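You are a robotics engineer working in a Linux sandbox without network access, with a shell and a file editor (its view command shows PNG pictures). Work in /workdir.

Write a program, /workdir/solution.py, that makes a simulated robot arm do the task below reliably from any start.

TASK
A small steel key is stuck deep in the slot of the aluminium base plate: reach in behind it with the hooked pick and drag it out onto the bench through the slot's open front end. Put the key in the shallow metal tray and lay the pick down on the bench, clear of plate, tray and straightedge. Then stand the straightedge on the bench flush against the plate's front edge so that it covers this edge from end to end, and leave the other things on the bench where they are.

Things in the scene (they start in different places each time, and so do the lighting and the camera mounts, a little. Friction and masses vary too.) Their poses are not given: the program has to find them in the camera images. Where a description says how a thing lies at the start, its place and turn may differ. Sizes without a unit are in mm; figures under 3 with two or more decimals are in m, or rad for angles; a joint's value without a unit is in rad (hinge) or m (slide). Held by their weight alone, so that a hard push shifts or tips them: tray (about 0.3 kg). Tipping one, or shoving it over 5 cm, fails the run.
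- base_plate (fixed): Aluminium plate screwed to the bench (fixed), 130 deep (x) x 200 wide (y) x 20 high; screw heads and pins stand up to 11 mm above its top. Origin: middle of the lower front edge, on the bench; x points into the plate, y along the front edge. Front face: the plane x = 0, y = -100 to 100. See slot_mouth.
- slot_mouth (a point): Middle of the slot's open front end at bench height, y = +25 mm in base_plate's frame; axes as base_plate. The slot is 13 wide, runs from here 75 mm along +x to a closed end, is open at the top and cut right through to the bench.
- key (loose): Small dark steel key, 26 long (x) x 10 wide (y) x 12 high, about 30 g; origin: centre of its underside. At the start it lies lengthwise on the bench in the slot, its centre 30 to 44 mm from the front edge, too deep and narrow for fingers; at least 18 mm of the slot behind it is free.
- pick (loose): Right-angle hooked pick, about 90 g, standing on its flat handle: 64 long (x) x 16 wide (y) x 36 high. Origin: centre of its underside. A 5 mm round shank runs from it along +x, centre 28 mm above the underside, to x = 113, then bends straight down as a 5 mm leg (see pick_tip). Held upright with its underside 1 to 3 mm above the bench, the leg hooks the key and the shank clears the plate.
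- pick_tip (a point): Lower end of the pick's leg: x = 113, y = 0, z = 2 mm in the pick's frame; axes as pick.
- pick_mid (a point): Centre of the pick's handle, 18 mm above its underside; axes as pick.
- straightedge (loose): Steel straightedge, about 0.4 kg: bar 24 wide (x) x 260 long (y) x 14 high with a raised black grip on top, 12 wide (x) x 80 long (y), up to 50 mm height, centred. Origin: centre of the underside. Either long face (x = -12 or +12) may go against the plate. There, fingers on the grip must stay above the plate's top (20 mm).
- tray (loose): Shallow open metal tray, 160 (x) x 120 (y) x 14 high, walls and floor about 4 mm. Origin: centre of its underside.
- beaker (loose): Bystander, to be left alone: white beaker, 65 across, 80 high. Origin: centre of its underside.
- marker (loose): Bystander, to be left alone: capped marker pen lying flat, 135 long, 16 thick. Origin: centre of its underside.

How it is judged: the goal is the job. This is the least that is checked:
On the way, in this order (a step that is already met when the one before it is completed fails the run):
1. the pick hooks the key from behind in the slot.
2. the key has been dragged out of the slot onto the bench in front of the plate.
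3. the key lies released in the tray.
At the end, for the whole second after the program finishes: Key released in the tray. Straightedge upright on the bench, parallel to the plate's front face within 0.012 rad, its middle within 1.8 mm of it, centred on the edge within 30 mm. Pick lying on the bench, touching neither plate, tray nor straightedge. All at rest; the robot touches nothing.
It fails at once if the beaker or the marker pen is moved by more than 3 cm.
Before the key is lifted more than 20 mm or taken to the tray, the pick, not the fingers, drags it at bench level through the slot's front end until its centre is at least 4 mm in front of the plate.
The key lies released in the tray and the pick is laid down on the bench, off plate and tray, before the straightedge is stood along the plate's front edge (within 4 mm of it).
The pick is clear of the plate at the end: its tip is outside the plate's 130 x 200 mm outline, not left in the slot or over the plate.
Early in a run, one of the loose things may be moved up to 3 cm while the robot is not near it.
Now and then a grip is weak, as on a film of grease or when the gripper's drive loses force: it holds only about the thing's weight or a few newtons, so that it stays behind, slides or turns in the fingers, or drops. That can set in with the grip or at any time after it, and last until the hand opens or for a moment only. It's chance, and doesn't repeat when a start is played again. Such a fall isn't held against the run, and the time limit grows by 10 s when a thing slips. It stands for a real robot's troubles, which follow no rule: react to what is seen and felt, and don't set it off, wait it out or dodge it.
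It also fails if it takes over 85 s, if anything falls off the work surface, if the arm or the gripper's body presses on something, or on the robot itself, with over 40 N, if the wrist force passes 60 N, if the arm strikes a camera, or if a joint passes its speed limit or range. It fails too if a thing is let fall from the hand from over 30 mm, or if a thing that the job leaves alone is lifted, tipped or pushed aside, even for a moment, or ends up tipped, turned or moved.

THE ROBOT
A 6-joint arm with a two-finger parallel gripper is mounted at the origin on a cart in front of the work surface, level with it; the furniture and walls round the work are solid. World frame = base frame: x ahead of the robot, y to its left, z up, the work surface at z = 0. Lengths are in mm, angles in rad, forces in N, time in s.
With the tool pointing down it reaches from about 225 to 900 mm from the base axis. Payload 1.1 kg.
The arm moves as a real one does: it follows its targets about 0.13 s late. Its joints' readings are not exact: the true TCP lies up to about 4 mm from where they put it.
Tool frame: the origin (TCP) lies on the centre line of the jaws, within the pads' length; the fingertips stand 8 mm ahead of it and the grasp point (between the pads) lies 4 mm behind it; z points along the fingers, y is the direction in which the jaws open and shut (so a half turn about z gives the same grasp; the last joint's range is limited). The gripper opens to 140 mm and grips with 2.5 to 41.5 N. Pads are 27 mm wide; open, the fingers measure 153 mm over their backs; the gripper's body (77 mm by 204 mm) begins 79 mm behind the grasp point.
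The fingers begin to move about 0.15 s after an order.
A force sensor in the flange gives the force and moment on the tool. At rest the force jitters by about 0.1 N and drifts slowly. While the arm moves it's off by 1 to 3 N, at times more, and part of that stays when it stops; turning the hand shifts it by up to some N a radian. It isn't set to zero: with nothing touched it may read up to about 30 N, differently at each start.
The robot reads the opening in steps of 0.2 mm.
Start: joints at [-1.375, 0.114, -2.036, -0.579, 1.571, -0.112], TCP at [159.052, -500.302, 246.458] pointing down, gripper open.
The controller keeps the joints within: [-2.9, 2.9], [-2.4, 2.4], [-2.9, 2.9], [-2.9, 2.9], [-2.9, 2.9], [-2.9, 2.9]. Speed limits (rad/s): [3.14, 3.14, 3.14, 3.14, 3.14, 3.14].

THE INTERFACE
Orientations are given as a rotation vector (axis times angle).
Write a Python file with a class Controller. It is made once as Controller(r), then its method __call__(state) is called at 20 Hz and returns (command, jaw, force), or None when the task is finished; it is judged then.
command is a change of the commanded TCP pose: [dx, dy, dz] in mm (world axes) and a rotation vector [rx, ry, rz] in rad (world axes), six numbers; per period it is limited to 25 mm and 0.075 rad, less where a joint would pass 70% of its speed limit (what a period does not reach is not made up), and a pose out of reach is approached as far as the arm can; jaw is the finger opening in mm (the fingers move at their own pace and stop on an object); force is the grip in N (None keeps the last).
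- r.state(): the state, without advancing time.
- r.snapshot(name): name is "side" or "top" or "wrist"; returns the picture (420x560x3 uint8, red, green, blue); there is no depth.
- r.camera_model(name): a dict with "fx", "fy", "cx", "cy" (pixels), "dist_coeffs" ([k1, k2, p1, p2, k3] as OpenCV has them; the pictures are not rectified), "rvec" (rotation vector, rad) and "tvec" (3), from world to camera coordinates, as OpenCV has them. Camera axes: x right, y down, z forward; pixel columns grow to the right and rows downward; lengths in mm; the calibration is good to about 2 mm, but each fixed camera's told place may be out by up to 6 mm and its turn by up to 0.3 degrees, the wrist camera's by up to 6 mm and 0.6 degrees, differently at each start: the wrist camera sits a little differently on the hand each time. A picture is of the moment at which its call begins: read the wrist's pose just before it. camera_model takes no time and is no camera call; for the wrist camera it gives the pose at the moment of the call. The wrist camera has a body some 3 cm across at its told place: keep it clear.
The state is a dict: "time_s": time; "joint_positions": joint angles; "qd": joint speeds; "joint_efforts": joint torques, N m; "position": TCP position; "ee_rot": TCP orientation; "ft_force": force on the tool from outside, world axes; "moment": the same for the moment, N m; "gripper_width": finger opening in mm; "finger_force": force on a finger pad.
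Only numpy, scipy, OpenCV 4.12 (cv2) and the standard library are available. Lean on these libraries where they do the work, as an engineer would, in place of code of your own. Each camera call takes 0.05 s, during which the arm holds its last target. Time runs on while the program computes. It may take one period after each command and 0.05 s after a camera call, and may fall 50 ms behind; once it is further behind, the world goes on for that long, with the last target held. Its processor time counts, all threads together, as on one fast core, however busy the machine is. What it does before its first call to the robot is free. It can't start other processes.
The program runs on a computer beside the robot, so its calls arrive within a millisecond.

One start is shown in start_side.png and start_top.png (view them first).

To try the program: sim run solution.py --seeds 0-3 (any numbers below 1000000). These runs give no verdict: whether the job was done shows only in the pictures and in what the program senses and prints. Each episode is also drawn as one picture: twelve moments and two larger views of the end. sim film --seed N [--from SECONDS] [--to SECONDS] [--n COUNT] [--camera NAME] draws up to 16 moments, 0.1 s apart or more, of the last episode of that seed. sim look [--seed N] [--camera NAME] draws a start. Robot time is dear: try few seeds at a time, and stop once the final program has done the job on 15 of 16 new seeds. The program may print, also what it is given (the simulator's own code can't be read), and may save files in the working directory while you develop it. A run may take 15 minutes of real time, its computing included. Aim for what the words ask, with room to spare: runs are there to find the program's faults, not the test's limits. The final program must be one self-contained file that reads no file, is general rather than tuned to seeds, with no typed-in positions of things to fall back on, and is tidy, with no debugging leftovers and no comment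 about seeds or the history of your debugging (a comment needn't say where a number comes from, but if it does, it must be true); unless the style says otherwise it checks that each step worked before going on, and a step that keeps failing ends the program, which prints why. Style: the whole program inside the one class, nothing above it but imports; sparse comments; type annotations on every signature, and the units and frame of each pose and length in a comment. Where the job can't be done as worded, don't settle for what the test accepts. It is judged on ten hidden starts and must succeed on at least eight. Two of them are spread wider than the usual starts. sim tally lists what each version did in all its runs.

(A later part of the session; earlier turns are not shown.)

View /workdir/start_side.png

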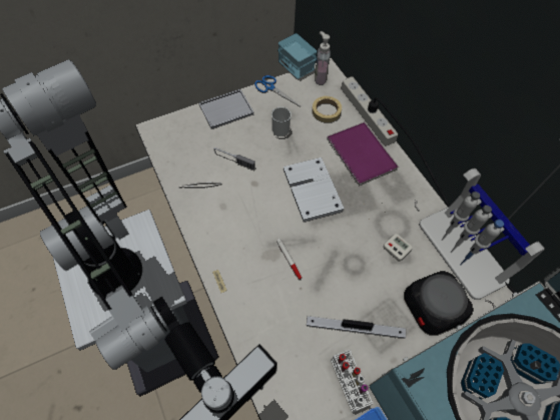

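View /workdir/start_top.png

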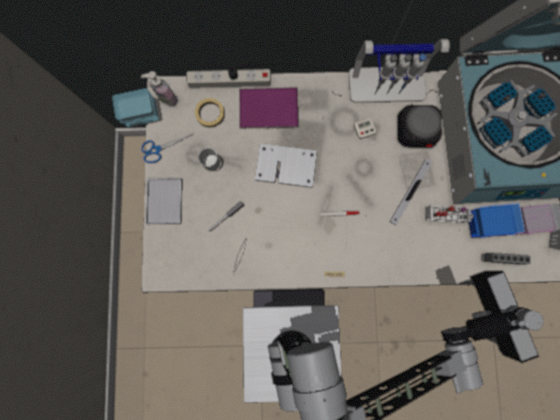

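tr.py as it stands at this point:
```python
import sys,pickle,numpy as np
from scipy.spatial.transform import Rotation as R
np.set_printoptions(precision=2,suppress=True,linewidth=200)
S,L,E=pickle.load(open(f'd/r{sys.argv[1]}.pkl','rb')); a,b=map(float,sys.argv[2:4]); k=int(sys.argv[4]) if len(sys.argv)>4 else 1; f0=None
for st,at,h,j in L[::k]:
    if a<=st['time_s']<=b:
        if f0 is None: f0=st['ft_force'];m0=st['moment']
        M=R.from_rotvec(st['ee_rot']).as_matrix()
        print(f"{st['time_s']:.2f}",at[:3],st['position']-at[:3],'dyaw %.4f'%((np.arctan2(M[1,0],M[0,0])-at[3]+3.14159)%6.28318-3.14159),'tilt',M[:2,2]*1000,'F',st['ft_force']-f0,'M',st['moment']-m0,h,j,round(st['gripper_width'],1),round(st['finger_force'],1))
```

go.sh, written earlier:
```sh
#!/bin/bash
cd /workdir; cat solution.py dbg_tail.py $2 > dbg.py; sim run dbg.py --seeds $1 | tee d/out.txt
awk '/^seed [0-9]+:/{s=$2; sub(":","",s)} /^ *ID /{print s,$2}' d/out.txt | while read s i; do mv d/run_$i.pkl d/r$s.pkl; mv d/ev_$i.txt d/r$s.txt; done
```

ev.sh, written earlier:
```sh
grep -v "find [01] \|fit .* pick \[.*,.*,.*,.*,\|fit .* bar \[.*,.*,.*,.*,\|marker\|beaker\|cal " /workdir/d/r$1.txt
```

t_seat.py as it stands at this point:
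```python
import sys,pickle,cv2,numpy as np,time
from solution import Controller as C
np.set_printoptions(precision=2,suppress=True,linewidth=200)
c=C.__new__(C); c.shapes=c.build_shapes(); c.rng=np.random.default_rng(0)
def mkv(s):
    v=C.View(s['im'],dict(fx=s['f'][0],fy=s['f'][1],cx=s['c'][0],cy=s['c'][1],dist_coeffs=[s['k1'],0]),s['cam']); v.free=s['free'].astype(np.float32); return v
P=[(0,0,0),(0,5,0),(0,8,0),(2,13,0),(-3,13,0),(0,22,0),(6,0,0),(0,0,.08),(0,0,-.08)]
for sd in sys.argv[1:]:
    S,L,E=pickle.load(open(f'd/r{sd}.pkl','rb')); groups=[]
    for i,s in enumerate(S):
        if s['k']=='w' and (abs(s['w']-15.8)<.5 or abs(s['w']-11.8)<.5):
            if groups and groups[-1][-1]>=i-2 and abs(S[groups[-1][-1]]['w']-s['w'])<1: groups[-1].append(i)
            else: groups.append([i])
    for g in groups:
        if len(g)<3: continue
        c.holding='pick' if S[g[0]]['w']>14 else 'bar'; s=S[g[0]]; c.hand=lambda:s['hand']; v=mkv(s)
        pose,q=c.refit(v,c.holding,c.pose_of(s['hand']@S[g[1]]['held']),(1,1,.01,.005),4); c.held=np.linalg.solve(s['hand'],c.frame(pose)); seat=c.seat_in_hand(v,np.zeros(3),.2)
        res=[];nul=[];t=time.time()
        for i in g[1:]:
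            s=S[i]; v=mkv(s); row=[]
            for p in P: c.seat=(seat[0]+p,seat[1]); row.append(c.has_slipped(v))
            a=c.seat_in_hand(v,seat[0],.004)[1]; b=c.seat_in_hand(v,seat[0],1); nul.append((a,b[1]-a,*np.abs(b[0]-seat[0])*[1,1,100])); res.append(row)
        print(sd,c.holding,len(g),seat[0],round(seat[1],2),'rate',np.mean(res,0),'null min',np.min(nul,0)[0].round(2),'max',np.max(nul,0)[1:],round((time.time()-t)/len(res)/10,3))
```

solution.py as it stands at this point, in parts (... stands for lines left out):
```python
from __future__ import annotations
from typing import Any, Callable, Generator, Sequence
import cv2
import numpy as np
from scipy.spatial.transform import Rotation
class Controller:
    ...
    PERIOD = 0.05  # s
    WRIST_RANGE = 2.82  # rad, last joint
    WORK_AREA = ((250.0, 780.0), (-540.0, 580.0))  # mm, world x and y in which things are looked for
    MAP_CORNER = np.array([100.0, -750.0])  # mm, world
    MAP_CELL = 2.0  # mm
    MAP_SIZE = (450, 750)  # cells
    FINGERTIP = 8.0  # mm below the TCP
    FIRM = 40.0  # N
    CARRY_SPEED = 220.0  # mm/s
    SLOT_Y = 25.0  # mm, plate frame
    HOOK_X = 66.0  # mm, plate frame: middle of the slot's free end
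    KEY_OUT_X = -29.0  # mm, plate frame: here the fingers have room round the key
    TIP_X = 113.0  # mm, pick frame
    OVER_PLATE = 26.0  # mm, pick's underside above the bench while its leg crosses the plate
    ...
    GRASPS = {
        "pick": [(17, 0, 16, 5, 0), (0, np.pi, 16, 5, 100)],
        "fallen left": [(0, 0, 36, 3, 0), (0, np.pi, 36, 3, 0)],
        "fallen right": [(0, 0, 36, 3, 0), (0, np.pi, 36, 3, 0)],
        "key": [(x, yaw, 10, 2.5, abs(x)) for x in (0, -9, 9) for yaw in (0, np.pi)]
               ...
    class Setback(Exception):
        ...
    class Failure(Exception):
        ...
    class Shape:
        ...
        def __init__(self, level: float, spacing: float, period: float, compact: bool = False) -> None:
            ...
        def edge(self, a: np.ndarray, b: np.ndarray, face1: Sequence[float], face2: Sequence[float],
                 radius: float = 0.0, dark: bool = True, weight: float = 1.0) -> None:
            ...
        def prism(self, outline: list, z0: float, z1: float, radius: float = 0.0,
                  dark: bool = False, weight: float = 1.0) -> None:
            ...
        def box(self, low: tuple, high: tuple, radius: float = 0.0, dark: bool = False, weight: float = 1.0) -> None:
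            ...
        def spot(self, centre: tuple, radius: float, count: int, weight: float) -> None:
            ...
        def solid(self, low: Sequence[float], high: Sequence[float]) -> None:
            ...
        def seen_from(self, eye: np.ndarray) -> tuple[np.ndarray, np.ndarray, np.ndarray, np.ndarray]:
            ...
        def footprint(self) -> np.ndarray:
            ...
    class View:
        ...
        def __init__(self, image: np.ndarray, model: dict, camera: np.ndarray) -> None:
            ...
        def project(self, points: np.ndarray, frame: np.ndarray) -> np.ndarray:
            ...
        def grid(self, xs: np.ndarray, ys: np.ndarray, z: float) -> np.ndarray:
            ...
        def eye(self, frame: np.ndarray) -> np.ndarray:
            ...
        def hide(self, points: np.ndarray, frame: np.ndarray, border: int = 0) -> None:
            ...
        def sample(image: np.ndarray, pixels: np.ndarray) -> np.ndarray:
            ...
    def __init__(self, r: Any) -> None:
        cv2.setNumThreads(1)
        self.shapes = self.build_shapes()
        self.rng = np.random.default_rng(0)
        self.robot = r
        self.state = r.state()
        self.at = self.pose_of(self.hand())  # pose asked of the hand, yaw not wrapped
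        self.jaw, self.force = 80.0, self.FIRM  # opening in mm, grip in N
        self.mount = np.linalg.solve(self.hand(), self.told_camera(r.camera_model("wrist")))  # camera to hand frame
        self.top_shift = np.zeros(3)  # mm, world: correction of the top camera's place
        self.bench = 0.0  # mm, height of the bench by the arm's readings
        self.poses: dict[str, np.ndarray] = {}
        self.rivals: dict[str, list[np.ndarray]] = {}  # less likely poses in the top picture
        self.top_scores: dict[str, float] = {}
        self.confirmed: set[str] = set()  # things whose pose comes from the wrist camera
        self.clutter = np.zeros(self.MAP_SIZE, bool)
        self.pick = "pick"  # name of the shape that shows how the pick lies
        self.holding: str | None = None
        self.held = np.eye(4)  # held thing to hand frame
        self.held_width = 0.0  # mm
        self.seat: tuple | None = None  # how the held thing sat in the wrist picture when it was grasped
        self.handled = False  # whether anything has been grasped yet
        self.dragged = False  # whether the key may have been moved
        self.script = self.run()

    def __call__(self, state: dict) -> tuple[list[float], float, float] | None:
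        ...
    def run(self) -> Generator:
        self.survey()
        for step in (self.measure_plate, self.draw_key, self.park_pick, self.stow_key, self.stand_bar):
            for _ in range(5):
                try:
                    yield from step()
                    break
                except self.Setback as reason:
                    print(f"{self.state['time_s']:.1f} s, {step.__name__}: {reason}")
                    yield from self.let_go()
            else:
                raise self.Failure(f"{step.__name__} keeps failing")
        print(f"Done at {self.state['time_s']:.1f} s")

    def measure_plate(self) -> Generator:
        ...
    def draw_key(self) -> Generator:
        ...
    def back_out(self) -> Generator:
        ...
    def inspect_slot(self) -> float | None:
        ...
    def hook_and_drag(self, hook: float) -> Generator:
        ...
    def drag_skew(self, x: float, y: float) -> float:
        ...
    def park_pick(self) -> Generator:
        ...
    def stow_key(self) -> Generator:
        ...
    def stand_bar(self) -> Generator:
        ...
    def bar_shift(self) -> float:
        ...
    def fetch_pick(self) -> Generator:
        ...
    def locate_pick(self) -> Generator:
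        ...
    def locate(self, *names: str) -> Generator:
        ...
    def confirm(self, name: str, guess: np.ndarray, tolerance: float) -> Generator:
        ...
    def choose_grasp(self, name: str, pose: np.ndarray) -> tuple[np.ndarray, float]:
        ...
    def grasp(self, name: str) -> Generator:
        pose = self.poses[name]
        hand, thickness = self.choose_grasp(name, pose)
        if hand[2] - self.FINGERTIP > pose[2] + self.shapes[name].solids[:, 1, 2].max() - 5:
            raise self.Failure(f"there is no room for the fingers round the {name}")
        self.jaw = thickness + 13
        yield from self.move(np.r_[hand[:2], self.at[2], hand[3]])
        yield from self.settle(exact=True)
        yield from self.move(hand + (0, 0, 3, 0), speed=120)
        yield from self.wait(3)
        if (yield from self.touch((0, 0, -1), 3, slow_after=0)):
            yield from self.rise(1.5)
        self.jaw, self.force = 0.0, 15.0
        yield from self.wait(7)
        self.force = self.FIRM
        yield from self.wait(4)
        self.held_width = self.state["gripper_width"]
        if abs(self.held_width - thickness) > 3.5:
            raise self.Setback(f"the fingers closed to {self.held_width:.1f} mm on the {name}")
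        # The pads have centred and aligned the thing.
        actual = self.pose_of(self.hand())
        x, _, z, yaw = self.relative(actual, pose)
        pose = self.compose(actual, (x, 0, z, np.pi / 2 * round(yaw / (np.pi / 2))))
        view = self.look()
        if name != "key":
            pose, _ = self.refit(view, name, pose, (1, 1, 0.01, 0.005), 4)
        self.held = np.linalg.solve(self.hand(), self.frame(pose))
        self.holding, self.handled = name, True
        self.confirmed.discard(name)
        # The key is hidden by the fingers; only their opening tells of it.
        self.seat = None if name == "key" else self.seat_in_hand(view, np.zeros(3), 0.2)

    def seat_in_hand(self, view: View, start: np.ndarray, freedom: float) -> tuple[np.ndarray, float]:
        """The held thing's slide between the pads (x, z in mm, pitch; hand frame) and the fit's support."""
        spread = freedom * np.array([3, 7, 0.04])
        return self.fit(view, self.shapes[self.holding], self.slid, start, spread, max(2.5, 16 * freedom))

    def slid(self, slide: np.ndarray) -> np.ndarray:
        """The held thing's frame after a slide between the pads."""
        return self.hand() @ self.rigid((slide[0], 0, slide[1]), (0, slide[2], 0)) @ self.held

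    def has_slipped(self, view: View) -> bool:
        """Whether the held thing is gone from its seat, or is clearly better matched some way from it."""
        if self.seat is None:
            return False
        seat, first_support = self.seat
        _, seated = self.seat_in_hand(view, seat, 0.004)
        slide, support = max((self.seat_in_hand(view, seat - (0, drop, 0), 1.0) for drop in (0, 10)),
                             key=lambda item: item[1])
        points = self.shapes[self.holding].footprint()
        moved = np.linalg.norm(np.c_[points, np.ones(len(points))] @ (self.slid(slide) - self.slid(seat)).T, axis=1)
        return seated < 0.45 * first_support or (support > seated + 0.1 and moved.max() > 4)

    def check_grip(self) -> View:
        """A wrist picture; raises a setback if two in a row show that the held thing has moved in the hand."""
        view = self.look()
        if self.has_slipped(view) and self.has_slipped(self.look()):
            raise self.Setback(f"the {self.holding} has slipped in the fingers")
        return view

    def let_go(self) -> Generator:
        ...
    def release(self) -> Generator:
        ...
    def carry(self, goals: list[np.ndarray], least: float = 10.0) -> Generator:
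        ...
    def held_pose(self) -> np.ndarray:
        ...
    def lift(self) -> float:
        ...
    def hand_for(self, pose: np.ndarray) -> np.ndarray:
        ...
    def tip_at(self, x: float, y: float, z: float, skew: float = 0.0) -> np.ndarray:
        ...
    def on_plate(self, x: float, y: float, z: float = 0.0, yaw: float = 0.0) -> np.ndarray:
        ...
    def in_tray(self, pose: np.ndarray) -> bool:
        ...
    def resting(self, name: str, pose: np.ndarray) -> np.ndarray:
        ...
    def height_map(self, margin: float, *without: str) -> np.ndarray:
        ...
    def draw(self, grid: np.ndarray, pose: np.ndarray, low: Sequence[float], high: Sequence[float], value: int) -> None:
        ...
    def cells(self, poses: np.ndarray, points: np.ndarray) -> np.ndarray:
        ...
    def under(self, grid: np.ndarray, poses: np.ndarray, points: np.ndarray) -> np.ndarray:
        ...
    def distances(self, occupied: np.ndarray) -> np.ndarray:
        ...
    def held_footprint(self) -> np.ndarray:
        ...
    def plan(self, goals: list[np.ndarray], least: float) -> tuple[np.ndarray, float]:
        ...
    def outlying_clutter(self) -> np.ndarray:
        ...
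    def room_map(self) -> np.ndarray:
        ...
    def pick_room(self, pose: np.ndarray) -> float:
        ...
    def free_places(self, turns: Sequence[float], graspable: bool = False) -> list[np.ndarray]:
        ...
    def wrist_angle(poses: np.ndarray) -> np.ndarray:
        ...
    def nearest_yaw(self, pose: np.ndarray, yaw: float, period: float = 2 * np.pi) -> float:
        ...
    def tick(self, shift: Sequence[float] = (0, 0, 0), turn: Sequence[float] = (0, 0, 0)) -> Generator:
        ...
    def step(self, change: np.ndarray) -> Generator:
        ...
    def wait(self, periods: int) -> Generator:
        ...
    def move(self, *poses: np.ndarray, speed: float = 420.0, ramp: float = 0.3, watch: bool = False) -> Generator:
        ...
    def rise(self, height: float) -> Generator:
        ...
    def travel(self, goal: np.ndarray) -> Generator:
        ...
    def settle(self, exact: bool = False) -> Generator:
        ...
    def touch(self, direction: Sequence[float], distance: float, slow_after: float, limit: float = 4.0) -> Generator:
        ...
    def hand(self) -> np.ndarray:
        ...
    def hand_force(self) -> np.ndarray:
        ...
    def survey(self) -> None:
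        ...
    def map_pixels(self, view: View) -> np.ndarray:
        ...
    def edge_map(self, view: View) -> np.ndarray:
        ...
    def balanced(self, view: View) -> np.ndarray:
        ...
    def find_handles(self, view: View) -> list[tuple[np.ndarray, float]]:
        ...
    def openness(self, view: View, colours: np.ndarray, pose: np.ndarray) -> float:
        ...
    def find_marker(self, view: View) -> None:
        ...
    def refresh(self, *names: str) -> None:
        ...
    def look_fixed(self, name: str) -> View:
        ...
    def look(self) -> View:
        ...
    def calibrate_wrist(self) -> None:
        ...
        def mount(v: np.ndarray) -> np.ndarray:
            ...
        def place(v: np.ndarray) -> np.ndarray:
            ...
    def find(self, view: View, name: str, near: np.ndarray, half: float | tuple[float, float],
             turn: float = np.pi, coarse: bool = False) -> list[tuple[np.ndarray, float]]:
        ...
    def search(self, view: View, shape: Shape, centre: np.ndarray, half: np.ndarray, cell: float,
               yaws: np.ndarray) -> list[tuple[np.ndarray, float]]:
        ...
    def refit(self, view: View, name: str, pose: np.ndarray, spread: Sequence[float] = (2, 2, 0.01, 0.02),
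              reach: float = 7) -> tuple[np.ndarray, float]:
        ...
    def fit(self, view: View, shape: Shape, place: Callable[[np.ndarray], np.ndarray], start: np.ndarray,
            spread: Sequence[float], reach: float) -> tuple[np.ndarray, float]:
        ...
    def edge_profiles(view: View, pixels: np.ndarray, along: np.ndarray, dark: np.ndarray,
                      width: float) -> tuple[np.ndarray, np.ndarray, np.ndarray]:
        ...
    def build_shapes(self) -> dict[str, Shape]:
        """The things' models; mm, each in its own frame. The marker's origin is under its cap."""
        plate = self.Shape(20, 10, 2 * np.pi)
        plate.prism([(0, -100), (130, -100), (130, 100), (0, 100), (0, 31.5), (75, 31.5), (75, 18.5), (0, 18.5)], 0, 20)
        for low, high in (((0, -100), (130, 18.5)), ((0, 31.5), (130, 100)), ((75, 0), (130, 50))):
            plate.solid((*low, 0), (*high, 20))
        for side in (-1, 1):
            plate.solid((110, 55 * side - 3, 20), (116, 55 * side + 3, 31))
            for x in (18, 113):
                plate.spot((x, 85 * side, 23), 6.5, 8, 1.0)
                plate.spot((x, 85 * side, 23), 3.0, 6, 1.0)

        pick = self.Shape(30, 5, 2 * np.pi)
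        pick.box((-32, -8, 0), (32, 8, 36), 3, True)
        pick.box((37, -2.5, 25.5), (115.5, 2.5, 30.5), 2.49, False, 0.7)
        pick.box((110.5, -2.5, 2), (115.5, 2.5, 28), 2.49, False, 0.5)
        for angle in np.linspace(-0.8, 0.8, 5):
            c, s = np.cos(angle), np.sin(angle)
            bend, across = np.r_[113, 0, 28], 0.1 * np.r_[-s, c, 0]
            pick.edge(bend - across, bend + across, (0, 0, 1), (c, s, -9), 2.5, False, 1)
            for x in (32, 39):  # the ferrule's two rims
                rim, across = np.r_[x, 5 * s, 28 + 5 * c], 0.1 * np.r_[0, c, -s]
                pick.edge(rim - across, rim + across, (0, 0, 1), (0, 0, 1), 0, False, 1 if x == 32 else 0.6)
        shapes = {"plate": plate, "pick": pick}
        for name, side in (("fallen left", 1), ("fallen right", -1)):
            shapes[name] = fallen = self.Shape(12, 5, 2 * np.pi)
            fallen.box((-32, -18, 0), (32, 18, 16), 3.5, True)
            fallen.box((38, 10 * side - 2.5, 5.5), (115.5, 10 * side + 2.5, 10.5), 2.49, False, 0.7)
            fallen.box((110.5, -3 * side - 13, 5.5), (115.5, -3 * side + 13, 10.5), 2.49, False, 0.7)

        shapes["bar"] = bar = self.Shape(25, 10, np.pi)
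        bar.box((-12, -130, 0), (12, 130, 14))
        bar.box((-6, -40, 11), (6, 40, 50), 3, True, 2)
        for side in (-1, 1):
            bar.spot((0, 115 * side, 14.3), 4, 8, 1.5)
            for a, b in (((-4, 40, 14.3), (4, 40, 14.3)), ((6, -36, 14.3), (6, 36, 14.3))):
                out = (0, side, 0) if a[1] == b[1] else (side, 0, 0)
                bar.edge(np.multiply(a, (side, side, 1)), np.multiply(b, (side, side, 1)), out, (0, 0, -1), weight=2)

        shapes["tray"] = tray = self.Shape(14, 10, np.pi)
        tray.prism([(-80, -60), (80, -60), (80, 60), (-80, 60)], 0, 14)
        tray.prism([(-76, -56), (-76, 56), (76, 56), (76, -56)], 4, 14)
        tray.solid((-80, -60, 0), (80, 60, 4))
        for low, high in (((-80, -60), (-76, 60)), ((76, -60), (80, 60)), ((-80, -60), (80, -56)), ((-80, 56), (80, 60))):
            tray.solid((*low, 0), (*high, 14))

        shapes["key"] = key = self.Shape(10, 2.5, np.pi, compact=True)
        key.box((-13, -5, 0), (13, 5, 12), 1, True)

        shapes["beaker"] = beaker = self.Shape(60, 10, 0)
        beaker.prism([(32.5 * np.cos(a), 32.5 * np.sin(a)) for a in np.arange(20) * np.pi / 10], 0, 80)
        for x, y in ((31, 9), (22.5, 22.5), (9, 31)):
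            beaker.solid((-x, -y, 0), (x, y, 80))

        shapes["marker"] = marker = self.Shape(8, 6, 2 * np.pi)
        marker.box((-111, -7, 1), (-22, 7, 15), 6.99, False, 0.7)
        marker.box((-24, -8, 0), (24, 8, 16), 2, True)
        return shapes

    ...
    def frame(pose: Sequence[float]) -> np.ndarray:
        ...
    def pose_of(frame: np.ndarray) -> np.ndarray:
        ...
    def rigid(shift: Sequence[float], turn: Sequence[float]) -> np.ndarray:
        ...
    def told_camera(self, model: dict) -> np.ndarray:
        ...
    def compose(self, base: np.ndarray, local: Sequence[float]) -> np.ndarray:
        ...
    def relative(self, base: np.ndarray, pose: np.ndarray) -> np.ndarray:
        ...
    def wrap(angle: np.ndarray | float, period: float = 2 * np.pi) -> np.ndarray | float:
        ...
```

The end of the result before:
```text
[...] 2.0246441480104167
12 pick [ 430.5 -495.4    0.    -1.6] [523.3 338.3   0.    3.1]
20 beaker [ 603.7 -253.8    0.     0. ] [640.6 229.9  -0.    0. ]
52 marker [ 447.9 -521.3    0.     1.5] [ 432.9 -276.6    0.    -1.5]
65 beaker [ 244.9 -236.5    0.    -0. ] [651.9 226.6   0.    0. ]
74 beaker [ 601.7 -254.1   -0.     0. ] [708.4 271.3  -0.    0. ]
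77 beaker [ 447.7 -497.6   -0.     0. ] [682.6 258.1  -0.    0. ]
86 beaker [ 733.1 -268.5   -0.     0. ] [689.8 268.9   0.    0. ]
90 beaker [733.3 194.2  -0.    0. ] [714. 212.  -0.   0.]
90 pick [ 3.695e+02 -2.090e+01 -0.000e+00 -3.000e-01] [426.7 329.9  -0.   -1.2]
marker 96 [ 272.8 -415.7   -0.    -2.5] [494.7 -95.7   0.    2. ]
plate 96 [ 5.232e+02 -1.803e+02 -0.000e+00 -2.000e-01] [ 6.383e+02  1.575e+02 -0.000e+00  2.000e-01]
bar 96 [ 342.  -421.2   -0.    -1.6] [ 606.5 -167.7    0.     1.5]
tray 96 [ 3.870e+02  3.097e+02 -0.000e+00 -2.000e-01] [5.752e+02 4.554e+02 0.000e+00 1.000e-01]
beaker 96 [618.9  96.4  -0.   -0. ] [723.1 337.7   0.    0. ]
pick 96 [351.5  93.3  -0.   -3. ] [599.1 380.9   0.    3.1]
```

```bash
cd /workdir; sed -i 's/support > seated + 0.1 and moved.max() > 4)/support > seated + 0.13 and moved.max() > 4.5)/' solution.py; OMP_NUM_THREADS=1 python3 t_seat.py 0 12 77; ./go.sh 49 x.py; sh ev.sh 49
```

```text
0 pick 10 [ 0.05  0.05 -0.  ] 0.58 rate [0. 1. 1. 1. 1. 1. 1. 1. 1.] null min 0.55 max [0.01 0.31 0.34 1.06] 0.012
0 bar 4 [-0.88  0.82 -0.  ] 0.51 rate [0.   1.   1.   1.   1.   1.   0.   0.67 0.33] null min 0.47 max [0.03 0.37 0.19 1.77] 0.01
12 pick 20 [ 0.03  0.07 -0.  ] 0.57 rate [0.   1.   1.   1.   1.   1.   0.58 0.95 0.89] null min 0.46 max [0.13 2.36 0.96 2.54] 0.011
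12 bar 8 [-0.   -0.02 -0.  ] 0.61 rate [0.   1.   1.   1.   1.   1.   0.   0.14 1.  ] null min 0.61 max [0.   0.06 0.35 0.97] 0.011
77 pick 17 [-0.18  0.36 -0.  ] 0.56 rate [0.   1.   1.   1.   1.   1.   0.75 1.   1.  ] null min 0.46 max [0.07 1.04 0.41 2.38] 0.012
77 bar 8 [ 0.03  1.22 -0.  ] 0.53 rate [0.   0.86 1.   1.   1.   1.   0.   1.   0.57] null min 0.51 max [0.02 0.18 0.92 0.64] 0.012
seed 49: ran (46.5 s, 3.1 s of it while the program computed)
  peaks (forces smoothed over 0.04 s; joint_speed as a share of its limit): {'wrist_N': 12.85, 'joint_speed': 0.44}
  printed:
    19.2 s, draw_key: the pick has slipped in the fingers
    25.1 s, draw_key: the pick has slipped in the fingers
    30.9 s, draw_key: the pick has slipped in the fingers
    36.8 s, draw_key: the pick has slipped in the fingers
    42.9 s, draw_key: the pick has slipped in the fingers
    Stopped at 45.2 s: draw_key keeps failing
    ID 1788125
seed 49 drawn, picture: /workdir/pics/film_12_49.png
1 run
  4.2 find 2 plate [561.227, 18.343, -0.001, 0.053] 0.602 / 0.28
  4.2 fit 2 plate [561.227, 18.148, -1.082, 0.054] 0.654
  5.5 find 3 tray [384.487, 382.889, -1.081, -0.132] 0.531 / 0.286
  5.5 find 3 pick [514.721, 297.065, -1.081, -2.564] 0.713 / 0.271
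  6.7 fit 4 pick [513.102, 296.19, -1.081, -2.563] 0.72
  6.7 find 4 pick [513.07, 296.175, -1.081, -2.563] 0.719 / 0
  8.7 touch None False moved 2.967 lift  z 11.187
  9.2 fit 5 pick [513.12, 296.162, -1.081, 3.721] 0.0
  9.2 fit 5 pick [0.0, 0.0, 0.0] 0.0
  9.2 held pick [0.835, -0.002, -12.257, -3.142] 15.826 39.993
  9.2 plan pick [513.102, 296.19, 11.919, 0.579] [529.955, 311.12, 11.919, 0.953] [513.102, 312.19, 11.919, 1.479] 10.0
  9.7    seat 6 False [0.0, 0.0, 0.0] first 0.0 seated 0.0 gain 0.0
 10.1    seat 7 False [0.0, 0.0, 0.0] first 0.0 seated 0.0 gain 0.0
 10.6    seat 8 False [0.0, 0.0, 0.0] first 0.0 seated 0.0 gain 0.0
 11.1    seat 9 False [0.0, 0.0, 0.0] first 0.0 seated 0.0 gain 0.0
 12.2 touch pick True moved 9.349 lift 0.649 z 11.152
 15.9 fit 10 pick [513.179, 315.846, -1.081, -1.659] 0.689
 15.9 find 10 pick [513.187, 315.985, -1.081, -1.659] 0.689 / 0.366
 17.9 touch None False moved 2.946 lift  z 11.498
 18.5 fit 11 pick [512.928, 315.881, -1.081, -1.658] 0.506
 18.5 fit 11 pick [-0.022, -0.085, 0.001] 0.514
 18.5 held pick [-16.206, 0.097, -12.54, -0.0] 15.826 39.997
 18.5 find 12 bar [499.623, -289.655, -1.081, 0.182] 0.371 / 0
 18.5 plan pick [511.675, 298.913, 11.919, -1.659] [447.904, 149.743, 11.681, -0.607] [431.127, 76.143, 11.459, 0.054] 13.8
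 19.1    seat 13 True [1.195, 0.703, -0.038] first 0.514 seated 0.468 gain 0.135
 19.2    seat 14 True [1.177, 0.907, -0.035] first 0.514 seated 0.466 gain 0.14
 20.1 INJECT
 20.1 INJECT
 20.2 INJECT
 20.2 INJECT
 20.6 touch pick True moved 14.626 lift -0.818 z 10.634
 21.9 fit 15 pick [513.005, 316.024, -1.081, -1.656] 0.682
 21.9 find 15 pick [513.194, 317.364, -1.082, -1.653] 0.683 / 0.35
 23.8 touch None False moved 2.96 lift  z 11.692
 24.4 fit 16 pick [513.054, 315.933, -1.082, -1.652] 0.516
 24.4 fit 16 pick [-0.001, -0.136, 0.001] 0.523
 24.4 held pick [-15.446, 0.104, -12.742, 0.0] 15.826 39.999
 24.4 find 17 bar [499.269, -289.166, -1.081, 0.176] 0.37 / 0
 24.4 plan pick [511.795, 300.422, 11.918, -1.653] [454.906, 180.231, 11.785, -0.714] [430.368, 76.094, 11.66, 0.054] 13.8
 25.1    seat 18 True [1.228, 0.786, -0.039] first 0.523 seated 0.452 gain 0.148
 25.1    seat 19 True [1.387, 0.866, -0.043] first 0.523 seated 0.455 gain 0.151
 26.5 touch pick True moved 14.017 lift -0.212 z 11.645
 27.8 fit 20 pick [513.449, 316.154, -1.081, -1.651] 0.7
 27.8 find 20 pick [513.989, 320.491, -1.081, -1.642] 0.533 / 0.412
 29.7 touch None False moved 2.965 lift  z 12.063
 30.2 fit 21 pick [513.339, 316.074, -1.081, -1.651] 0.534
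 30.2 fit 21 pick [-0.091, -0.23, 0.001] 0.529
 30.2 held pick [-17.115, 0.142, -13.129, -0.0] 15.826 39.997
 30.2 find 22 bar [498.771, -289.578, -1.081, 0.175] 0.371 / 0
 30.2 plan pick [512.092, 299.209, 11.919, -1.651] [452.867, 174.677, 11.985, -0.654] [432.037, 76.153, 12.047, 0.054] 13.8
 30.9    seat 23 True [1.155, 0.941, -0.037] first 0.529 seated 0.449 gain 0.174
 30.9    seat 24 True [1.147, 0.895, -0.037] first 0.529 seated 0.459 gain 0.165
 32.3 touch pick True moved 14.699 lift -0.892 z 12.02
 33.6 fit 25 pick [513.37, 316.231, -1.081, -1.65] 0.697
 33.6 find 25 pick [513.871, 320.409, -1.082, -1.64] 0.543 / 0.402
 35.5 touch None False moved 2.955 lift  z 12.139
 36.1 fit 26 pick [513.173, 316.121, -1.081, -1.648] 0.54
 36.1 fit 26 pick [-0.042, -0.114, 0.001] 0.541
 36.1 held pick [-16.876, 0.12, -13.205, 0.0] 15.826 22.253
 36.1 find 27 bar [499.734, -289.35, -1.081, 0.181] 0.355 / 0
 36.1 plan pick [512.029, 299.284, 11.919, -1.65] [460.649, 194.541, 12.025, -0.804] [431.797, 76.149, 12.124, 0.053] 13.8
 36.7    seat 28 True [1.039, 0.695, -0.04] first 0.541 seated 0.472 gain 0.165
 36.8    seat 29 True [1.049, 0.694, -0.04] first 0.541 seated 0.469 gain 0.164
 38.4 touch pick False moved 17.08 lift -3.0 z 9.657
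 39.7 fit 30 pick [513.247, 316.229, -1.081, -1.647] 0.677
 39.7 find 30 pick [513.743, 320.429, -1.082, -1.637] 0.54 / 0.434
 41.6 touch None False moved 2.966 lift  z 12.16
 42.2 fit 31 pick [513.024, 316.256, -1.081, -1.647] 0.514
 42.2 fit 31 pick [-0.038, -0.119, 0.001] 0.522
 42.2 held pick [-17.035, 0.115, -13.227, -0.0] 15.826 39.996
 42.2 find 32 bar [499.457, -289.449, -1.081, 0.177] 0.361 / 0
 42.2 plan pick [511.949, 299.279, 11.919, -1.647] [459.515, 187.349, 12.036, -0.772] [431.956, 76.176, 12.146, 0.054] 13.8
 42.9    seat 33 True [1.035, 0.825, -0.037] first 0.522 seated 0.445 gain 0.175
 42.9    seat 34 True [1.033, 0.747, -0.038] first 0.522 seated 0.446 gain 0.172
 44.4 touch pick True moved 14.748 lift -0.952 z 12.115
```

```bash
cd /workdir; cat > strip.py <<'E'
import pickle,cv2,numpy as np,sys
from solution import Controller as C
c=C.__new__(C); SH=c.build_shapes(); row=[]
S,L,E=pickle.load(open(f'd/r{sys.argv[1]}.pkl','rb'))
for i in map(int,sys.argv[2:]):
    s=S[i]; v=C.View(s['im'],dict(fx=s['f'][0],fy=s['f'][1],cx=s['c'][0],cy=s['c'][1],dist_coeffs=[s['k1'],0]),s['cam']); k=3.5
    im=cv2.convertScaleAbs(s['im'][...,::-1],alpha=1.5); im[~s['free']]+=np.uint8([30,0,0])
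    o=cv2.resize(im,None,fx=k,fy=k,interpolation=cv2.INTER_CUBIC)
    if s['marks']:
        n,F,q=s['marks'][0]
        for p in v.project(SH[n].seen_from(v.eye(F))[0],F): cv2.circle(o,tuple(np.rint((p+.5)*k-.5).astype(int)),2,(0,0,255),-1)
    row.append(o[:,680:1040])
cv2.imwrite('m.png',np.hstack(row))
E
python3 strip.py 49 11 13 21 23 26 28; python3 tr.py 49 35.7 38.6 2
```

View /workdir/m.png

```text
35.74 [512.03 299.28  11.92] [-0.3   0.02  0.2 ] dyaw 0.0011 tilt [0.18 0.1 ] F [0. 0. 0.] M [0. 0. 0.] None 0.0 24.3 0.0
35.84 [512.03 299.28  11.92] [-0.29  0.01  0.2 ] dyaw 0.0011 tilt [0.23 0.06] F [ 0.63 -0.16  0.57] M [-0.05  0.   -0.  ] None 0.0 16.0 15.0
35.94 [512.03 299.28  11.92] [-0.29  0.01  0.2 ] dyaw 0.0011 tilt [0.22 0.08] F [ 0.36 -0.38  0.48] M [-0.03  0.02  0.01] None 0.0 15.8 40.0
36.04 [512.03 299.28  11.92] [-0.3   0.02  0.2 ] dyaw 0.0011 tilt [0.22 0.09] F [ 0.66 -0.04  0.26] M [ 0.01 -0.03 -0.  ] None 0.0 15.8 22.6
36.38 [512.03 299.28  13.47] [-0.29  0.02 -1.36] dyaw 0.0011 tilt [0.21 0.1 ] F [ 0.52 -0.15  0.19] M [ 0.   -0.03 -0.  ] pick 0.0 15.8 22.2
36.48 [512.03 299.28  21.26] [-0.51 -0.08 -8.45] dyaw 0.0011 tilt [-0.77 -0.35] F [ 0.87 -0.04 -0.78] M [ 0.   -0.02  0.01] pick 0.0 15.8 22.2
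36.58 [512.03 299.28  25.92] [-0.65 -0.14 -7.51] dyaw 0.0011 tilt [-1.66 -0.76] F [ 1.07  0.63 -1.12] M [0.   0.02 0.01] pick 0.0 15.8 22.2
36.68 [512.03 299.28  25.92] [ 0.25  0.28 -0.86] dyaw 0.0011 tilt [2.08 0.95] F [ 0.97  0.58 -0.35] M [0.02 0.01 0.01] pick 0.0 15.8 22.2
36.88 [512.03 299.28  25.02] [0.12 0.21 1.53] dyaw 0.0011 tilt [1.34 0.61] F [ 0.12  0.05 -1.23] M [0.01 0.02 0.  ] pick 0.0 15.8 22.2
36.98 [512.03 299.28  23.22] [-0.05  0.14  2.8 ] dyaw 0.0011 tilt [0.58 0.26] F [ 0.17  0.2  -0.69] M [ 0.    0.02 -0.  ] pick 0.0 15.8 22.2
37.08 [512.03 299.28  21.42] [-0.06  0.12  2.85] dyaw 0.0011 tilt [0.42 0.2 ] F [-0.03  0.43 -0.74] M [0.   0.01 0.01] pick 0.0 15.8 22.2
37.18 [512.03 299.28  19.62] [-0.09  0.11  2.58] dyaw 0.0011 tilt [0.23 0.11] F [ 0.58  0.07 -1.34] M [0.   0.02 0.01] pick 0.0 15.8 22.2
37.28 [512.03 299.28  17.82] [-0.09  0.11  2.44] dyaw 0.0011 tilt [0.23 0.11] F [ 0.38  0.84 -0.32] M [ 0.01 -0.01  0.02] pick 0.0 15.8 22.2
37.38 [512.03 299.28  16.02] [-0.08  0.13  2.43] dyaw 0.0011 tilt [0.33 0.16] F [ 0.04  1.03 -0.06] M [ 0.01 -0.01  0.01] pick 0.0 15.8 22.2
37.48 [512.03 299.28  15.22] [-0.1   0.12  1.52] dyaw 0.0011 tilt [0.27 0.13] F [-0.02  0.49 -0.47] M [ 0.02 -0.01  0.02] pick 0.0 15.8 22.2
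37.58 [512.03 299.28  14.42] [-0.11  0.12  1.21] dyaw 0.0011 tilt [0.27 0.14] F [ 0.11  0.53 -0.01] M [ 0.01 -0.01  0.03] pick 0.0 15.8 22.2
37.68 [512.03 299.28  13.62] [-0.05  0.14  1.29] dyaw 0.0011 tilt [0.55 0.25] F [ 0.01  0.44 -0.38] M [ 0.   -0.    0.02] pick 0.0 15.8 22.2
37.78 [512.03 299.28  12.82] [-0.04  0.14  1.33] dyaw 0.0011 tilt [0.63 0.29] F [-0.06  0.68 -0.22] M [0.01 0.   0.01] pick 0.0 15.8 22.2
37.88 [512.03 299.28  12.02] [-0.05  0.13  1.32] dyaw 0.0011 tilt [0.61 0.29] F [-0.11  0.6  -0.05] M [ 0.   -0.01  0.01] pick 0.0 15.8 22.2
37.98 [512.03 299.28  11.22] [-0.08  0.12  1.28] dyaw 0.0011 tilt [0.55 0.25] F [ 0.37  0.19 -0.31] M [ 0.   -0.01  0.01] pick 0.0 15.8 22.2
38.08 [512.03 299.28  10.42] [-0.06  0.22  1.44] dyaw 0.0011 tilt [0.77 0.69] F [-1.87  0.3   2.77] M [-0.02  0.41  0.02] pick 0.0 15.8 22.2
38.18 [512.03 299.28   9.62] [0.02 0.27 1.64] dyaw 0.0011 tilt [1.13 0.9 ] F [-1.21  0.3   2.35] M [0.03 0.35 0.03] pick 0.0 15.8 22.2
38.28 [512.03 299.28   9.12] [0.01 0.25 1.29] dyaw 0.0011 tilt [1.13 0.85] F [-0.8   0.07  2.51] M [0.03 0.25 0.02] pick 0.0 15.8 22.2
38.38 [512.03 299.28   9.12] [0.02 0.23 0.66] dyaw 0.0011 tilt [1.1  0.77] F [-0.1   0.19  2.36] M [0.03 0.09 0.02] pick 0.0 15.8 22.2
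38.48 [512.03 299.28   9.12] [0.   0.22 0.5 ] dyaw 0.0011 tilt [1.05 0.72] F [0.1  0.1  2.47] M [0.02 0.03 0.02] None 28.826 15.8 22.2
38.58 [512.03 299.28   9.12] [-0.    0.21  0.49] dyaw 0.0011 tilt [1.05 0.69] F [0.57 0.21 2.68] M [0.05 0.03 0.02] None 28.826 15.8 22.2
```

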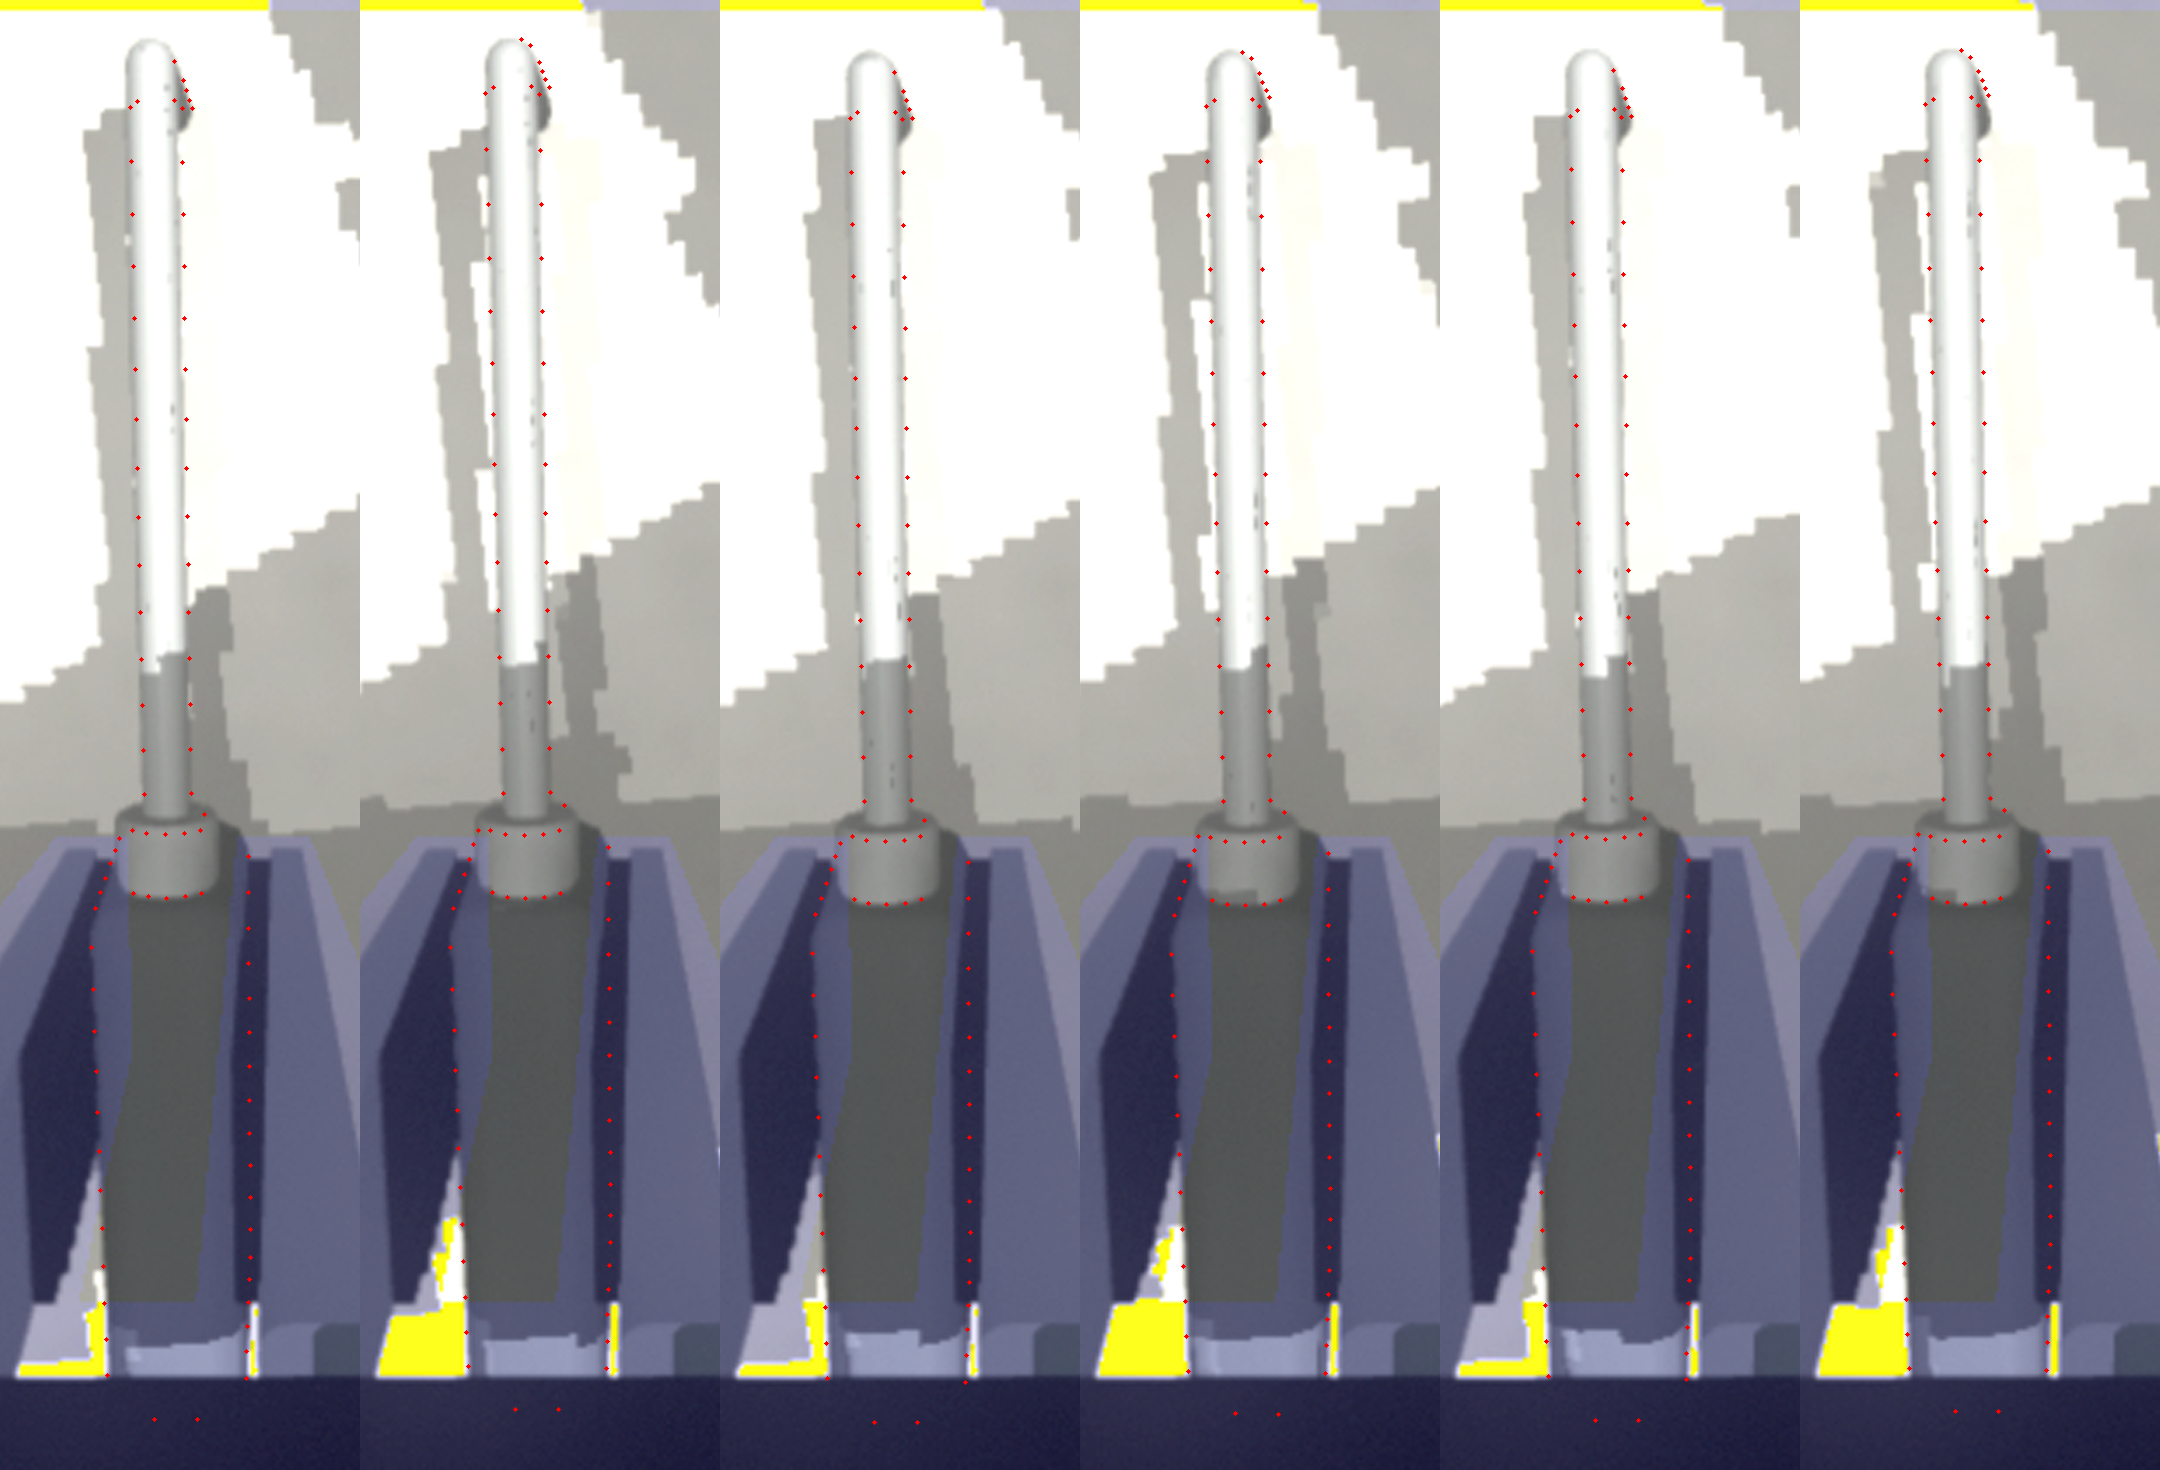

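```bash
cd /workdir; python3 - <<'E'
s=open('solution.py').read()
def rep(a,b,n=1):
    global s
    assert s.count(a)>=1,a
    s=s.replace(a,b)
def between(a,b,new):
    global s
    i=s.index(a); j=s.index(b,i); s=s[:i]+new+s[j:]
rep("(c, s, -9), 2.5, False, 1)","(c, s, -1), 2.5, False, 1.3)")
rep("for x in (32, 39):","for x in (32, 40):").__class__
rep("1 if x == 32 else 0.6","1.5 if x == 32 else 0.8")
between('    def seat_in_hand(','    def check_grip(','''    def seat_in_hand(self, view: View, start: np.ndarray, freedom: float) -> tuple[np.ndarray, float]:
        """The held thing's slide in the hand frame (x, y, z in mm, pitch, yaw) and the fit's support."""
        spread = (3 * freedom, 0.05, 7 * freedom, 0.04 * freedom, 0.001)
        return self.fit(view, self.shapes[self.holding], self.slid, start, spread, max(2.5, 16 * freedom))

    def slid(self, slide: np.ndarray) -> np.ndarray:
        """The held thing's frame after a slide between the pads."""
        return self.hand() @ self.rigid(slide[:3], (0, slide[3], slide[4])) @ self.held

    def has_slipped(self, view: View) -> bool:
        """Whether the held thing is gone from its seat, or is clearly better matched some way from it."""
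        if self.seat is None:
            return False
        seat, first_support = self.seat
        _, seated = self.seat_in_hand(view, seat, 0.01)
        slide, support = max((self.seat_in_hand(view, seat - (0, 0, drop, 0, 0), 1.0) for drop in (0, 10)),
                             key=lambda item: item[1])
        points = self.shapes[self.holding].footprint()
        moved = np.c_[points, np.ones(len(points))] @ (self.slid(slide) - self.slid(seat)).T
        worst = max(-moved[:, 2].min(), np.linalg.norm(moved[:, :2], axis=1).max())
        return seated < 0.4 * first_support or (support > seated + 0.08 and worst > 4.5 + self.tries)

''')
rep("self.seat_in_hand(view, np.zeros(3), 0.2)","self.seat_in_hand(view, np.zeros(5), 0.2)")
rep("            for _ in range(5):\n","            for self.tries in range(5):\n")
rep("        self.handled = False","        self.tries = 0  # failed tries of the present step\n        self.handled = False")
open('solution.py','w').write(s)
s=open('t_seat.py').read()
s=s.replace("P=[(0,0,0),(0,5,0),(0,8,0),(2,13,0),(-3,13,0),(0,22,0),(6,0,0),(0,0,.08),(0,0,-.08)]","P=[(a,0,b,d,0) for a,b,d in [(0,0,0),(0,6,0),(0,9,0),(2,13,0),(-3,13,0),(0,22,0),(6,0,0),(0,0,.08),(0,0,-.08)]]; c.tries=0").replace("np.zeros(3)","np.zeros(5)").replace(".004)",".01)").replace("[1,1,100]","[1,1,1,100,100]").replace("if len(g)<3: continue","if len(g)<3 or abs(c.pose_of(S[g[1]]['held'])[3])>3: continue")
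open('t_seat.py','w').write(s)
E
OMP_NUM_THREADS=1 python3 t_seat.py 0 12 77 49
```

```text
0 pick 10 [ 0.93 -0.03  2.07 -0.   -0.  ] 0.65 rate [0. 1. 1. 1. 1. 1. 1. 0. 1.] null min 0.6 max [0.04 0.24 0.03 1.28 1.71 0.06] 0.012
0 bar 4 [-0.05 -0.    0.39 -0.    0.  ] 0.55 rate [0.   1.   1.   1.   1.   1.   0.67 1.   1.  ] null min 0.52 max [0.03 0.36 0.04 0.91 1.74 0.12] 0.01
12 pick 20 [ 0.47 -0.02  0.95 -0.   -0.  ] 0.64 rate [0.   1.   1.   1.   1.   1.   0.84 0.21 1.  ] null min 0.56 max [0.09 0.65 0.03 1.15 3.4  0.09] 0.013
12 bar 8 [ 0.    0.   -0.02 -0.   -0.  ] 0.61 rate [0.   1.   1.   1.   1.   1.   0.43 1.   1.  ] null min 0.61 max [0.   0.05 0.01 0.34 1.08 0.02] 0.011
77 pick 17 [ 0.75 -0.04  1.49 -0.01 -0.  ] 0.6 rate [0.   1.   1.   1.   1.   1.   1.   0.12 1.  ] null min 0.53 max [0.06 0.15 0.04 0.89 2.09 0.09] 0.013
77 bar 8 [ 0.03 -0.01  1.29 -0.   -0.  ] 0.54 rate [0. 1. 1. 1. 1. 1. 1. 1. 1.] null min 0.53 max [0.01 0.16 0.03 0.79 0.62 0.06] 0.012
```

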